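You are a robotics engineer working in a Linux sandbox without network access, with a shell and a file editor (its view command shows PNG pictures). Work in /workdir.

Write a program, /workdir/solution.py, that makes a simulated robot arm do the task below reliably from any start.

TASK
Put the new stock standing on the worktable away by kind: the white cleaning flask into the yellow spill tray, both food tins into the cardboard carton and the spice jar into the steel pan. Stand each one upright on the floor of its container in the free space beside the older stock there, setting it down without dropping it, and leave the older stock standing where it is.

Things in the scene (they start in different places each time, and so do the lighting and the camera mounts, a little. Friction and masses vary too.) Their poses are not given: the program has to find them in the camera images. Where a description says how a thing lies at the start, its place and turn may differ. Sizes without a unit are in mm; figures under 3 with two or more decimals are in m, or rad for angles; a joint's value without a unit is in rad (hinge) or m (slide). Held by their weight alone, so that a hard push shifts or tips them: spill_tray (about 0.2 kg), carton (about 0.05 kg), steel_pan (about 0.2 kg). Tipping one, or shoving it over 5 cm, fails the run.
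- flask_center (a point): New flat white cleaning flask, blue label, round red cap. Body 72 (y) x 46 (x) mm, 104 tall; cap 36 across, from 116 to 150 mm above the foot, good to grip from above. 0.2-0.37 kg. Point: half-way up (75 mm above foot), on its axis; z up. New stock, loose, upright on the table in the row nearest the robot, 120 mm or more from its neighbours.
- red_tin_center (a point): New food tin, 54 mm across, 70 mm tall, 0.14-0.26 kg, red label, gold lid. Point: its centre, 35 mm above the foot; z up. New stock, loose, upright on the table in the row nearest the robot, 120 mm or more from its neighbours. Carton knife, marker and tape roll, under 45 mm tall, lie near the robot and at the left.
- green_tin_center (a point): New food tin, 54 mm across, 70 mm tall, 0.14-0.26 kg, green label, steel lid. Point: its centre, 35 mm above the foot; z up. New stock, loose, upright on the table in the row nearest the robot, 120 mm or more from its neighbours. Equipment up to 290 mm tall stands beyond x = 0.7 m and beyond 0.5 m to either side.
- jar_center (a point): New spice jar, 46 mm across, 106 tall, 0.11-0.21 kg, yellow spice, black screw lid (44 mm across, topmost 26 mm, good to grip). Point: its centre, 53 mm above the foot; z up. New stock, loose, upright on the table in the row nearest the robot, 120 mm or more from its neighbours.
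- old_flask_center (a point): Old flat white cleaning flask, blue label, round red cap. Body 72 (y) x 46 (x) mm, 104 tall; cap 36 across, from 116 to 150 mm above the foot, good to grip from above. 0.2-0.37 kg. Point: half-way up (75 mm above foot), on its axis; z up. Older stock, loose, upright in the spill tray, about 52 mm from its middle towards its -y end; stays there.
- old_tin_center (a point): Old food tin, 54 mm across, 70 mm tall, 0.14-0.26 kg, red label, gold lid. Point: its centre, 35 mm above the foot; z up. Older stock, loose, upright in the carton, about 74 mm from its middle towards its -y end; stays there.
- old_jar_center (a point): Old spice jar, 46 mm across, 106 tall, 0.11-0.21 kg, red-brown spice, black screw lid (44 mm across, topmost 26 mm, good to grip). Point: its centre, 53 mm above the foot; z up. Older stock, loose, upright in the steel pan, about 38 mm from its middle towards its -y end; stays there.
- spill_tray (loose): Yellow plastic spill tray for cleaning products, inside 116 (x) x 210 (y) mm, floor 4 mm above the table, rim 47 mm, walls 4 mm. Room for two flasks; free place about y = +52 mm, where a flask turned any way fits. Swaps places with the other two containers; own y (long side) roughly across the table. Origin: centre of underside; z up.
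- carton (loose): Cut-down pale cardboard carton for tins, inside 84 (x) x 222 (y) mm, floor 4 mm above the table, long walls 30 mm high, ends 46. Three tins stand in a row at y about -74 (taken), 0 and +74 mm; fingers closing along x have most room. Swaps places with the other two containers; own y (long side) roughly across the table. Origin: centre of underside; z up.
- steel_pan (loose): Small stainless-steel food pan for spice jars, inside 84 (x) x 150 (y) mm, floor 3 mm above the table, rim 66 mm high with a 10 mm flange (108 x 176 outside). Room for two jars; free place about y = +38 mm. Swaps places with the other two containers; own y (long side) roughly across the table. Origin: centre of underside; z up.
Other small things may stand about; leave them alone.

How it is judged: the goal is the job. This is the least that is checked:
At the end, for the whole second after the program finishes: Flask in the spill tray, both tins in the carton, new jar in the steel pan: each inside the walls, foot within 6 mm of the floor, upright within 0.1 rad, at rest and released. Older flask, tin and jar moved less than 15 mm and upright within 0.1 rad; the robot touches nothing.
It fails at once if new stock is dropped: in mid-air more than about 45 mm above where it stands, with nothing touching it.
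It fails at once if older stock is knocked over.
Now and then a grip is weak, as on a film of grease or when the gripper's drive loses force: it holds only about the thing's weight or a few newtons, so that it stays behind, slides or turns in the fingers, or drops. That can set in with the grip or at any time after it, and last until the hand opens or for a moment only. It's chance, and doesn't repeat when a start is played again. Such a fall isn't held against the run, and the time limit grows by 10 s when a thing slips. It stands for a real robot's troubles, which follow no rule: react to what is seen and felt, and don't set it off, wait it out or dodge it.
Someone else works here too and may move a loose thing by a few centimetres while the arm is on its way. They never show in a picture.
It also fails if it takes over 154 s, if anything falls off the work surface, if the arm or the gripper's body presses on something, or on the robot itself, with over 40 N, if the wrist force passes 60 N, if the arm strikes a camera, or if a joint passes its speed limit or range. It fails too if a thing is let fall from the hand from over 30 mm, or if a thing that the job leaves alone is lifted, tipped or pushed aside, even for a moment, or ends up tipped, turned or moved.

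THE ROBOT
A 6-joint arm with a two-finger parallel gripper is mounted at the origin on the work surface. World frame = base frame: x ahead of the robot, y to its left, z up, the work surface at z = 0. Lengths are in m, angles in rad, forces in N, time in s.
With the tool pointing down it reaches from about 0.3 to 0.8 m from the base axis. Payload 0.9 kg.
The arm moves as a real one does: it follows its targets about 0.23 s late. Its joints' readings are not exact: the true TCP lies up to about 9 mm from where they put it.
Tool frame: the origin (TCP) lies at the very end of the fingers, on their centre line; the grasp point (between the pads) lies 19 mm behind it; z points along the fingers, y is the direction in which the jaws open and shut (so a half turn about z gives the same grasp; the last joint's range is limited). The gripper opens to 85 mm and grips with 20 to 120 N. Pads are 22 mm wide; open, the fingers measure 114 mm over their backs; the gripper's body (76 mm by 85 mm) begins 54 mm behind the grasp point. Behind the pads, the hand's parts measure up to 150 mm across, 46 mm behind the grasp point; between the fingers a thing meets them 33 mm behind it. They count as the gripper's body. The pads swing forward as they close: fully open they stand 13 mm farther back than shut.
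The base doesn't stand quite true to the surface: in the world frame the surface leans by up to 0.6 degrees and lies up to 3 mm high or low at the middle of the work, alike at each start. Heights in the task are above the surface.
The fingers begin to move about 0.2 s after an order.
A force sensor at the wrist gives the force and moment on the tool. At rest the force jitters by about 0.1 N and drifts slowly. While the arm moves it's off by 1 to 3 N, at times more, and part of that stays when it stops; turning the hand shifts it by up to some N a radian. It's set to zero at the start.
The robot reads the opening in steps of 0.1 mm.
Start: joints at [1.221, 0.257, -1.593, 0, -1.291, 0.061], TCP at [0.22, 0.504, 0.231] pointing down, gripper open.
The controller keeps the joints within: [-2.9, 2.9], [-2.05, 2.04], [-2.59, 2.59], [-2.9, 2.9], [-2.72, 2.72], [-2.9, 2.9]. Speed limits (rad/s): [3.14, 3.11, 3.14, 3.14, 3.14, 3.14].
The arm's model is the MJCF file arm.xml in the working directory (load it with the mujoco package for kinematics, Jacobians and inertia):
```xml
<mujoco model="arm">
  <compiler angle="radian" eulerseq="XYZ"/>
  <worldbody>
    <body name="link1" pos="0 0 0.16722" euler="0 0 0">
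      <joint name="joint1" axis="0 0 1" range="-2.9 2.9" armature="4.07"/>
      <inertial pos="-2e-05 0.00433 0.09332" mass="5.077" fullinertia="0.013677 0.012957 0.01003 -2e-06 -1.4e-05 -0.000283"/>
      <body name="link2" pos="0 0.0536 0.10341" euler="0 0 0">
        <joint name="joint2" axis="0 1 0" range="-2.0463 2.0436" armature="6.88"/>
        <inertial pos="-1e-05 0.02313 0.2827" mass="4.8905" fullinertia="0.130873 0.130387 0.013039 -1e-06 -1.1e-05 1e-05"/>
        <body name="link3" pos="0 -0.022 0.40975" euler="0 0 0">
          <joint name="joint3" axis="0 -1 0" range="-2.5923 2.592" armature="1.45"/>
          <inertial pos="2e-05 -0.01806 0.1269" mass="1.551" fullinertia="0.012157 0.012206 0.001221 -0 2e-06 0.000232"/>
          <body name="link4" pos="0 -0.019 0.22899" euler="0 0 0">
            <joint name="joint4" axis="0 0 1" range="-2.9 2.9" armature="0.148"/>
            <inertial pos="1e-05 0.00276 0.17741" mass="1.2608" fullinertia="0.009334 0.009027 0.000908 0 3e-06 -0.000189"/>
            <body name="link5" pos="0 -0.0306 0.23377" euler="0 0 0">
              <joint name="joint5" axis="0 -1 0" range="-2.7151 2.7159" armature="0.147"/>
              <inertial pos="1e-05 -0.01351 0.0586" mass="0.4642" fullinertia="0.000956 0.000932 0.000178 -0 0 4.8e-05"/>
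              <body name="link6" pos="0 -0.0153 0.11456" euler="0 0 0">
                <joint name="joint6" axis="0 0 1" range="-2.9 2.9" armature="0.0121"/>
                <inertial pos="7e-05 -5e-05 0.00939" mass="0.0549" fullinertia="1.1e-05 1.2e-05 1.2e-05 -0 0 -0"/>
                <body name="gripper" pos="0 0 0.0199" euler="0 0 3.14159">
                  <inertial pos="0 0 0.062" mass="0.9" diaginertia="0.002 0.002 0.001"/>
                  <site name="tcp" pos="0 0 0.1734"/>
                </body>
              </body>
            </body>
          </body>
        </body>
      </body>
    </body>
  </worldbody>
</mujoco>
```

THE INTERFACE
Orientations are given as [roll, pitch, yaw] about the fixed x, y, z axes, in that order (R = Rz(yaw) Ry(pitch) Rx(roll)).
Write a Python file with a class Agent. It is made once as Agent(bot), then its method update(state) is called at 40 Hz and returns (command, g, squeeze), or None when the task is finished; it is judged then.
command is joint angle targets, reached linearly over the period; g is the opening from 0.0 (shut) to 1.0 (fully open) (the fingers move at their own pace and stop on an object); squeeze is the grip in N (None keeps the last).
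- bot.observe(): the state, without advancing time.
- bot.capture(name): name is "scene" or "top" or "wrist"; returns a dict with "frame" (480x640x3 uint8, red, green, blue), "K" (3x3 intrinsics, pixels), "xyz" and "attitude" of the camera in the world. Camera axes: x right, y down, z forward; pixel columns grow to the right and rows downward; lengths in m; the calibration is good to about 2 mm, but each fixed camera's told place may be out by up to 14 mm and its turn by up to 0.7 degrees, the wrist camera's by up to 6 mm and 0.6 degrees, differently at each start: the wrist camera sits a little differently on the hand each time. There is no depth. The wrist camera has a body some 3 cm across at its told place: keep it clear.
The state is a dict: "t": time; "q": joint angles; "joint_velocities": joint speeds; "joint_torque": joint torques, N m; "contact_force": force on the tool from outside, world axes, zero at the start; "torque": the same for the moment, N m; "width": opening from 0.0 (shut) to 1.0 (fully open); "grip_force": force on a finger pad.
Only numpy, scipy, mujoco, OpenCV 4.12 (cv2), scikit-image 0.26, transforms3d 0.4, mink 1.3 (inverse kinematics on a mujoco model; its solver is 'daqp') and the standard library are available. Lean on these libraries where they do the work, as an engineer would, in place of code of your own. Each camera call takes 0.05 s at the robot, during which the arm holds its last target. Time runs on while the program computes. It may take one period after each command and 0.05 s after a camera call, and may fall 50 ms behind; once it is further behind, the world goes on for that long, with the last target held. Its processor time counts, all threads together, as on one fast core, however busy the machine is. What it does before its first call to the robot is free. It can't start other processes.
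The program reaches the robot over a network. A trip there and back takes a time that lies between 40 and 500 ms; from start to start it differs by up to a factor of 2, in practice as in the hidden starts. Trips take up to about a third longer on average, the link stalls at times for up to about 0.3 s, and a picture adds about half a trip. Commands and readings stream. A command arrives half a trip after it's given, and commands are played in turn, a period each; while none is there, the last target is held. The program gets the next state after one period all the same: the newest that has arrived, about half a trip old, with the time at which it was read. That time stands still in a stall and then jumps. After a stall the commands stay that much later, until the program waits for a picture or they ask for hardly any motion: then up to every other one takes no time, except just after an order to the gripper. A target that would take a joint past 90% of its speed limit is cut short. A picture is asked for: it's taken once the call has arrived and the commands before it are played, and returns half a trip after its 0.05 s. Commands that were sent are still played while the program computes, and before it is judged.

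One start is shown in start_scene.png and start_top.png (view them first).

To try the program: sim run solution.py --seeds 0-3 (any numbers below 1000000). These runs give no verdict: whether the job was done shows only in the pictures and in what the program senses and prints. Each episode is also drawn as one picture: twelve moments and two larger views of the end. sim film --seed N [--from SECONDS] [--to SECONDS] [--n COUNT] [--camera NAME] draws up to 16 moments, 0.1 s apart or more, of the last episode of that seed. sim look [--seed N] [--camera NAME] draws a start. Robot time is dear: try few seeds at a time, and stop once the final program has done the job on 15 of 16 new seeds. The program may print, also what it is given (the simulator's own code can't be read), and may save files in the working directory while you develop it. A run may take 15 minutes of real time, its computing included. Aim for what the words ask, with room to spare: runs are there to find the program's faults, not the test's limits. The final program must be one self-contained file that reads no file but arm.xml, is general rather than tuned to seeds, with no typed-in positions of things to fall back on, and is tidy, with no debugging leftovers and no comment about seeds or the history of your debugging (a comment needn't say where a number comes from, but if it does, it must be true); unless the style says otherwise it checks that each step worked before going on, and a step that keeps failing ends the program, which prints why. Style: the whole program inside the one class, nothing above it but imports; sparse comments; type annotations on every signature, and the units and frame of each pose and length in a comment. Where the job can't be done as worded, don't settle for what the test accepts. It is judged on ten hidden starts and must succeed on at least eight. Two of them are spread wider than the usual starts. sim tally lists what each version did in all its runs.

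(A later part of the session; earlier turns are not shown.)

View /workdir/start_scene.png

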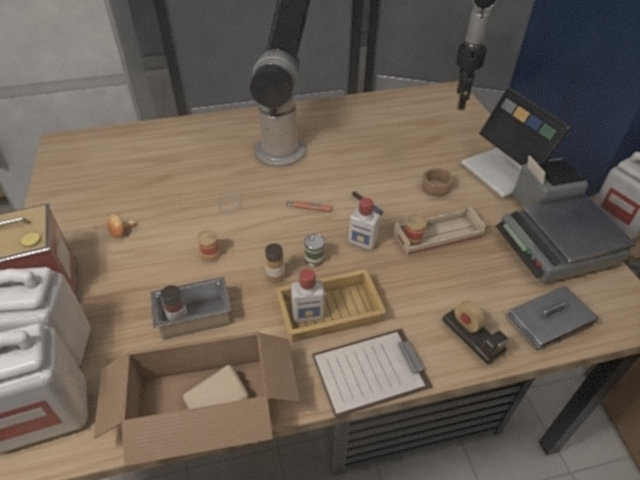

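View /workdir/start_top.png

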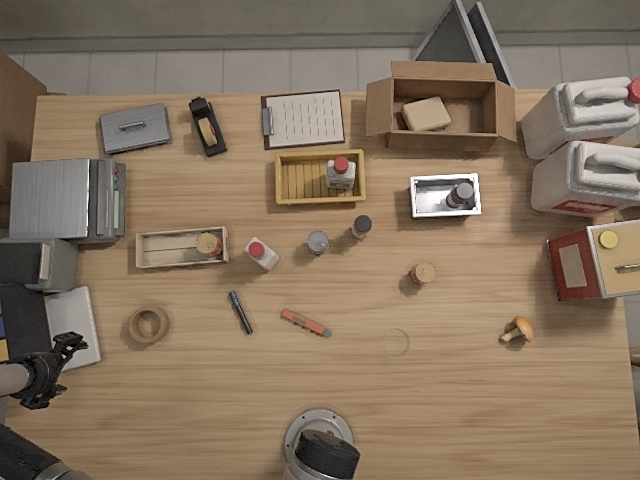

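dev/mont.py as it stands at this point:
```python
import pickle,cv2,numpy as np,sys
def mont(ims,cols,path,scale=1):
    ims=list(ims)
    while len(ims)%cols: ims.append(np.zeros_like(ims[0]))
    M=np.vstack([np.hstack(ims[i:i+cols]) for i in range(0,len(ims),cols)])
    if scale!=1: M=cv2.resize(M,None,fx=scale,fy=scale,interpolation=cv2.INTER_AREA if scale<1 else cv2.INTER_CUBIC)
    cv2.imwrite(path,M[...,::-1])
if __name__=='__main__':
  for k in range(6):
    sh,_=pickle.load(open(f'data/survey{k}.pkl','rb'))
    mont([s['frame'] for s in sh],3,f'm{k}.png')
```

```bash
cd /workdir/dev; cat > a1.py <<'E'
import pickle,numpy as np,mujoco,cv2
from transforms3d.euler import euler2mat,mat2euler
from mont import mont
np.set_printoptions(precision=4,suppress=True,linewidth=170)
m=mujoco.MjModel.from_xml_path('../arm.xml'); d=mujoco.MjData(m)
def fk(q):
    d.qpos[:]=q; mujoco.mj_kinematics(m,d); return d.site_xpos[0].copy(),d.site_xmat[0].reshape(3,3).copy()
for k in range(6):
    sh,log=pickle.load(open(f'data/survey{k}.pkl','rb'))
    print(k,sh[2]['K'].ravel()[[0,2,5]], [round(s['st']['t'],2) for s in sh[:3]])
    for s in sh[2:]:
        p,R=fk(s['st']['q'])
        print(R.T@(s['xyz']-p)*1000,np.degrees(mat2euler(R.T@euler2mat(*s['attitude']))),(p-s['cmd'][:3])*1000,s['st']['contact_force'])
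sh,log=pickle.load(open(f'data/survey0.pkl','rb'))
for st,q in log[115:205:2]: print(round(st['t'],3),fk(q)[0]*1000,fk(st['q'])[0]*1000,st['contact_force'],st['torque'])
ims=[]
for k in range(6):
    sh,log=pickle.load(open(f'data/survey{k}.pkl','rb'))
    ims.append(sh[4]['frame'][270:420,150:550])
mont(ims,2,'z.png',2.4)
def c(k,i,x,y,w=200):
    sh,log=pickle.load(open(f'data/survey{k}.pkl','rb'))
    return sh[i]['frame'][y:y+w,x:x+w]
mont([c(0,6,440,0),c(0,8,200,250),c(5,8,140,110),c(5,6,230,200),c(0,7,180,90),c(5,7,420,100),c(3,6,100,120),c(0,7,440,100),c(3,8,280,240),c(5,7,420,20),c(3,8,430,250),c(0,5,0,160)],4,'z2.png',2.4)
E
python a1.py
```

View /workdir/dev/z.png

View /workdir/dev/z2.png

```text
0 [373.1627 321.7735 234.1922] [0.27, 0.68, 1.05]
[  75.8076   -6.1756 -142.5623] [-17.4637   0.0085  89.9228] [-0.0028 -0.0011 -0.0018] [-0.053  -0.1783 -0.0551]
[  75.1106   -6.9377 -142.7714] [-17.4455  -0.0022  89.7842] [-0.4782  0.5706  0.1492] [ 5.0046 -4.8576 -0.4368]
[  75.9795   -7.2385 -142.4894] [-17.4891   0.0103  89.9312] [ 0.0292  0.8952 -0.022 ] [ 5.0831 -4.5322 -0.507 ]
[  75.7575   -7.4577 -142.7832] [-17.43     0.0229  89.9152] [0.1837 0.906  0.1416] [ 5.3217 -4.4784  0.0108]
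[  75.7809   -5.9208 -142.9002] [-17.4674   0.0164  90.0342] [ 0.105  -0.0118  0.2647] [-2.7107 -0.2429  0.059 ]
[  74.6935   -6.0421 -142.37  ] [-17.4654  -0.0155  89.9415] [ 0.0113 -0.8057 -0.1358] [-2.4693 -0.109  -0.1826]
[  74.6811   -6.2493 -142.6883] [-17.4506   0.0357  89.9171] [ 0.157  -1.1448  0.0997] [-2.9118 -0.0559 -0.2984]
1 [373.1627 321.7735 234.1922] [0.21, 0.5, 0.81]
[  75.8071   -6.1775 -142.5568] [-17.4638   0.0084  89.923 ] [-0.0002 -0.0005  0.    ] [0.009  0.0256 0.0917]
[  75.3049   -6.7411 -142.7182] [-17.4506   0.0007  89.8237] [-0.4774  0.5663  0.1624] [-5.1391  0.1948 -0.1051]
[  75.9368   -7.0173 -142.5042] [-17.4824   0.0096  89.9313] [ 0.0374  1.0749 -0.0281] [-5.0147 -0.0116 -0.333 ]
[  75.7336   -7.2003 -142.7288] [-17.4369   0.0198  89.9284] [0.2178 1.3206 0.2036] [-5.1529 -0.1776  0.2409]
[  75.7832   -5.9361 -142.8828] [-17.467    0.016   90.0239] [ 0.1095 -0.0156  0.2813] [1.5614 1.5919 0.2133]
[  74.6321   -6.0375 -142.3493] [-17.4652  -0.0176  89.933 ] [ 0.0235 -1.0161 -0.1688] [1.7327 1.4301 0.0958]
[  74.9046   -6.2184 -142.6556] [-17.453    0.0302  89.9235] [ 0.1516 -1.0901  0.0943] [ 1.6309  1.4887 -0.1706]
2 [373.1627 321.7735 234.1922] [0.27, 0.56, 0.82]
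[  75.8128   -6.1711 -142.5528] [-17.4639   0.0083  89.9229] [ 0.0021 -0.001  -0.    ] [ 0.2043  0.0927 -0.0005]
[  75.3113   -6.7398 -142.719 ] [-17.4497   0.0005  89.8229] [-0.4761  0.5727  0.1634] [-1.1727 -1.2268 -0.1311]
[  75.981    -7.3217 -142.487 ] [-17.4876   0.0104  89.9661] [ 0.045   1.3233 -0.0194] [-1.2777 -1.3435  0.2567]
[  75.7508   -7.4105 -142.7624] [-17.4314   0.0222  89.9203] [0.1968 1.0295 0.1621] [-1.5479 -0.9612  0.0513]
[  75.7903   -5.9567 -142.8472] [-17.4669   0.0154  90.0116] [ 0.0989 -0.0116  0.2537] [0.2129 0.4444 0.1629]
[  74.8198   -6.0458 -142.386 ] [-17.465   -0.0124  89.9431] [ 0.0135 -0.7731 -0.1248] [ 0.1198  0.1904 -0.121 ]
[  74.7455   -6.2545 -142.6751] [-17.4511   0.0345  89.913 ] [ 0.1642 -1.306   0.1134] [ 0.5208  0.6795 -0.1552]
3 [373.1627 321.7735 234.1922] [0.26, 0.57, 0.98]
[  75.8103   -6.1747 -142.5585] [-17.4637   0.0086  89.9227] [-0.0007 -0.0022  0.0003] [-0.074  -0.1935 -0.0707]
[  75.2405   -6.8034 -142.7428] [-17.4484  -0.0004  89.8087] [-0.5469  0.647   0.1862] [ 0.2815 -1.3629 -0.6428]
[  75.9769   -7.2361 -142.4985] [-17.4865   0.0101  89.9385] [ 0.0323  0.9944 -0.0243] [ 0.4376 -1.2224 -0.5991]
[  75.8054   -7.1507 -142.7322] [-17.4376   0.0197  89.9044] [0.1533 0.7083 0.1105] [ 0.5487 -1.7221 -0.2073]
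[  75.7836   -5.9213 -142.898 ] [-17.4671   0.0162  90.0304] [ 0.1124 -0.0175  0.2915] [-0.7256  0.2813 -0.1693]
[  74.7111   -6.0442 -142.3623] [-17.4653  -0.0158  89.9377] [ 0.0121 -0.9254 -0.1603] [-0.1878  0.1616 -0.6803]
[  74.5334   -6.2406 -142.7003] [-17.4487   0.0392  89.9206] [ 0.1482 -1.0072  0.0852] [-0.2446  0.0036 -0.3385]
4 [373.1627 321.7735 234.1922] [0.21, 0.47, 0.72]
[  75.8055   -6.1799 -142.5584] [-17.4636   0.0084  89.923 ] [ 0.0001 -0.0025 -0.002 ] [-0.0488  0.191  -0.1176]
[  75.3133   -6.7279 -142.7152] [-17.4504   0.0009  89.8249] [-0.5163  0.6143  0.177 ] [-0.0732  4.1398  0.4479]
[  76.1585   -8.0239 -142.4316] [-17.5038   0.0119  90.0197] [ 0.183   2.5458 -0.1019] [0.2195 3.9114 0.0638]
[  75.7519   -7.1252 -142.7108] [-17.4398   0.0187  89.9221] [0.2056 1.197  0.1882] [ 0.3867  3.6487 -0.1841]
[  75.784    -5.9668 -142.8391] [-17.4665   0.0147  90.0131] [ 0.126  -0.0212  0.3249] [ 0.9974 -0.4959  0.0577]
[  75.005    -6.0821 -142.4129] [-17.4651  -0.0096  89.9348] [ 0.0211 -1.0606 -0.1841] [ 1.449  -0.5591  0.164 ]
[  74.9505   -6.179  -142.6454] [-17.4538   0.0287  89.9332] [ 0.1337 -0.8424  0.073 ] [ 1.1501 -0.4928  0.2259]
5 [373.1627 321.7735 234.1922] [0.44, 0.75, 1.05]
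[  75.8134   -6.1712 -142.5563] [-17.4638   0.0085  89.9228] [ 0.0002 -0.0013 -0.0009] [ 0.0469 -0.2236  0.0051]
[  74.9072   -7.1345 -142.8277] [-17.4412  -0.0046  89.7408] [-0.5013  0.592   0.1624] [ 2.9382 -0.9349  0.114 ]
[  75.9703   -7.0849 -142.4903] [-17.4859   0.0101  89.9353] [ 0.0411  1.0737 -0.0264] [ 2.8691 -0.7603  0.2154]
[  75.7584   -7.3155 -142.7537] [-17.4335   0.0211  89.9192] [0.1959 1.0243 0.1609] [ 2.8775 -0.9462 -0.1821]
[  75.7757   -5.7416 -143.0828] [-17.4687   0.0194  90.1171] [ 0.1868 -0.042   0.4842] [-0.5481 -0.9352  0.1898]
[  74.7227   -6.0471 -142.3802] [-17.465   -0.0138  89.9299] [ 0.0217 -1.032  -0.1607] [-0.79   -0.8766  0.253 ]
[  74.7451   -6.2539 -142.6781] [-17.451    0.0344  89.9131] [ 0.165  -1.3066  0.1137] [-0.6669 -0.8914 -0.2486]
4.358 [500.     249.9442 320.    ] [499.5841 250.5047 320.1306] [ 5.0621 -4.9008 -0.7577] [-0.1802 -0.1685 -0.0595]
4.4 [500.     248.6211 320.    ] [499.6685 250.406  320.1013] [ 4.7299 -4.8681 -0.466 ] [-0.1833 -0.17   -0.0529]
4.45 [500.    244.184 320.   ] [499.751  250.311  320.0767] [ 5.1287 -4.7959 -0.648 ] [-0.1782 -0.1744 -0.0543]
4.517 [500.   235.52 320.  ] [499.8296 250.2165 320.0497] [ 5.0124 -4.9853 -0.4563] [-0.1799 -0.171  -0.0632]
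4.542 [500.    222.202 320.   ] [499.8523 250.1908 320.0444] [ 5.0496 -4.9102 -0.2855] [-0.1737 -0.1703 -0.0557]
4.575 [500.     204.3784 320.    ] [499.8793 250.1574 320.0334] [ 5.0679 -4.938  -0.4387] [-0.1781 -0.1736 -0.0617]
4.675 [500.     182.6639 320.    ] [499.936  250.0665 320.0169] [ 4.8857 -4.8975 -0.4327] [-0.1726 -0.1713 -0.056 ]
4.717 [500.     158.0294 320.    ] [500.0054 249.9268 320.0163] [ 4.8791 -4.8265 -0.0691] [-0.1663 -0.1675 -0.0535]
4.767 [500.     131.6928 320.    ] [500.3    249.3381 320.0195] [ 4.4409 -5.1351 -0.2735] [-0.1549 -0.1534 -0.0559]
4.808 [500.     105.0089 320.    ] [500.8567 248.0919 319.9743] [ 4.9971 -4.5533  0.1639] [-0.1083 -0.1876 -0.057 ]
4.858 [500.    79.36 320.  ] [501.1002 244.5036 319.3139] [ 5.7122 -4.4534 -0.4247] [-0.1    -0.1898 -0.0626]
4.925 [500.      56.0461 320.    ] [500.5123 234.8381 318.3515] [ 5.3068 -3.2346  0.1468] [-0.0768 -0.1736 -0.0575]
4.967 [500.      36.1754 320.    ] [500.4346 225.9811 318.2419] [ 5.4559 -3.8128  0.346 ] [-0.0977 -0.1682 -0.0543]
5.017 [500.      20.5543 320.    ] [500.7616 212.5061 318.5429] [ 5.9698 -4.6212 -0.5809] [-0.085  -0.1728 -0.0561]
5.058 [500.       9.5782 320.    ] [501.2212 198.9201 318.8982] [ 5.0709 -5.2174 -1.1933] [-0.1135 -0.1882 -0.0628]
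5.108 [500.       3.1213 320.    ] [501.8509 180.3889 319.3209] [ 3.4332 -4.4385 -1.8006] [-0.1256 -0.176  -0.0607]
5.167 [500.       0.4274 320.    ] [502.5974 156.5685 319.7309] [ 4.098  -7.0993 -2.1016] [-0.1441 -0.1867 -0.0585]
5.217 [500.   0. 320.] [503.1636 134.8509 319.9993] [ 7.0198 -6.4927  0.1038] [-0.167  -0.1942 -0.0604]
5.267 [500.   0. 320.] [503.5045 113.2465 320.2083] [ 6.385  -7.4392 -0.2561] [-0.2107 -0.1936 -0.0572]
5.292 [500.   0. 320.] [503.5624 102.9523 320.2852] [ 6.204  -6.6003 -0.8624] [-0.2018 -0.1899 -0.0604]
5.333 [500.   0. 320.] [503.5438  86.597  320.3588] [ 5.3723 -5.7027 -0.7924] [-0.2107 -0.1768 -0.0584]
5.417 [500.   0. 320.] [503.1492  57.3054 320.3354] [ 4.3774 -4.8711 -1.9144] [-0.2401 -0.1688 -0.0479]
5.467 [500.   0. 320.] [502.7312  42.6306 320.2552] [ 4.2392 -6.1029  0.0041] [-0.2381 -0.1786 -0.0498]
5.517 [500.   0. 320.] [502.2359  30.658  320.1549] [ 4.0968 -7.1651  1.4182] [-0.2599 -0.1828 -0.0563]
5.558 [500.   0. 320.] [501.8174  22.8069 320.0723] [ 5.2144 -5.7972  0.9553] [-0.2497 -0.1647 -0.0562]
5.608 [500.   0. 320.] [501.3954  15.7174 319.971 ] [ 5.1052 -5.2596  0.1448] [-0.2313 -0.1713 -0.0572]
5.667 [500.   0. 320.] [501.0616  10.1866 319.8441] [ 6.1637 -5.4784  0.5263] [-0.2231 -0.2015 -0.0632]
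5.725 [500.   0. 320.] [500.7356   6.7663 319.7888] [ 5.9437 -5.8667  0.544 ] [-0.2015 -0.1877 -0.066 ]
6.167 [500.      -0.4274 320.    ] [500.0166   0.6973 319.9836] [ 4.9926 -4.6371 -0.1986] [-0.1743 -0.1806 -0.0582]
6.208 [500.      -3.1213 320.    ] [500.0075   0.5628 319.9849] [ 5.1906 -4.8688 -0.3522] [-0.181  -0.1872 -0.0571]
6.258 [500.      -9.5782 320.    ] [500.0017   0.4326 319.9897] [ 5.1526 -4.889  -0.4374] [-0.1762 -0.1811 -0.0625]
6.3 [500.     -20.5543 320.    ] [499.9999   0.3455 319.9945] [ 5.1254 -4.8471 -0.3916] [-0.1799 -0.1827 -0.0652]
6.35 [500.     -36.1754 320.    ] [499.9969   0.2616 319.9922] [ 5.3194 -4.6251 -0.1974] [-0.1739 -0.1785 -0.0526]
6.4 [500.     -56.0461 320.    ] [499.9951   0.1972 319.9953] [ 5.3016 -4.8098 -0.3995] [-0.1711 -0.1817 -0.0623]
6.442 [500.   -79.36 320.  ] [499.9954   0.1521 319.9974] [ 5.2344 -4.6211 -0.4109] [-0.171  -0.1816 -0.0617]
6.475 [ 500.     -105.0089  320.    ] [499.9947   0.0932 319.9976] [ 5.1587 -4.3898 -0.0443] [-0.1609 -0.1793 -0.0646]
6.525 [ 500.     -131.6928  320.    ] [499.9968  -0.2373 320.0013] [ 5.0025 -4.8747 -0.413 ] [-0.1597 -0.1858 -0.0672]
6.608 [ 500.     -158.0294  320.    ] [499.996   -2.8722 320.0029] [ 4.8385 -4.1381 -0.3548] [-0.1202 -0.1689 -0.0577]
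6.675 [ 500.     -182.6639  320.    ] [499.9249  -8.9153 320.003 ] [ 5.2318 -3.8647  0.2205] [-0.0881 -0.1704 -0.0541]
6.708 [ 500.     -204.3784  320.    ] [499.8134 -13.8234 320.0029] [ 6.4804 -3.6192  0.8256] [-0.0891 -0.1832 -0.0577]
6.758 [ 500.    -222.202  320.   ] [499.4403 -23.7961 320.0046] [ 4.8747 -4.0567  0.1625] [-0.0881 -0.1722 -0.049 ]
6.817 [ 500.   -235.52  320.  ] [499.2227 -39.444  320.3406] [ 5.3135 -4.4272 -0.5961] [-0.1008 -0.1559 -0.0509]
6.867 [ 500.    -244.184  320.   ] [499.8304 -56.1485 320.8982] [ 5.2044 -3.6588  1.9464] [-0.0859 -0.1435 -0.0577]
6.917 [ 500.     -248.6211  320.    ] [500.8076 -75.4784 321.3227] [ 3.1571 -3.7985  1.3114] [-0.1162 -0.1646 -0.0588]
6.958 [ 500.     -249.9442  320.    ] [501.7049 -93.1053 321.5199] [ 4.3282 -4.8965  0.7025] [-0.1411 -0.1732 -0.0538]
```

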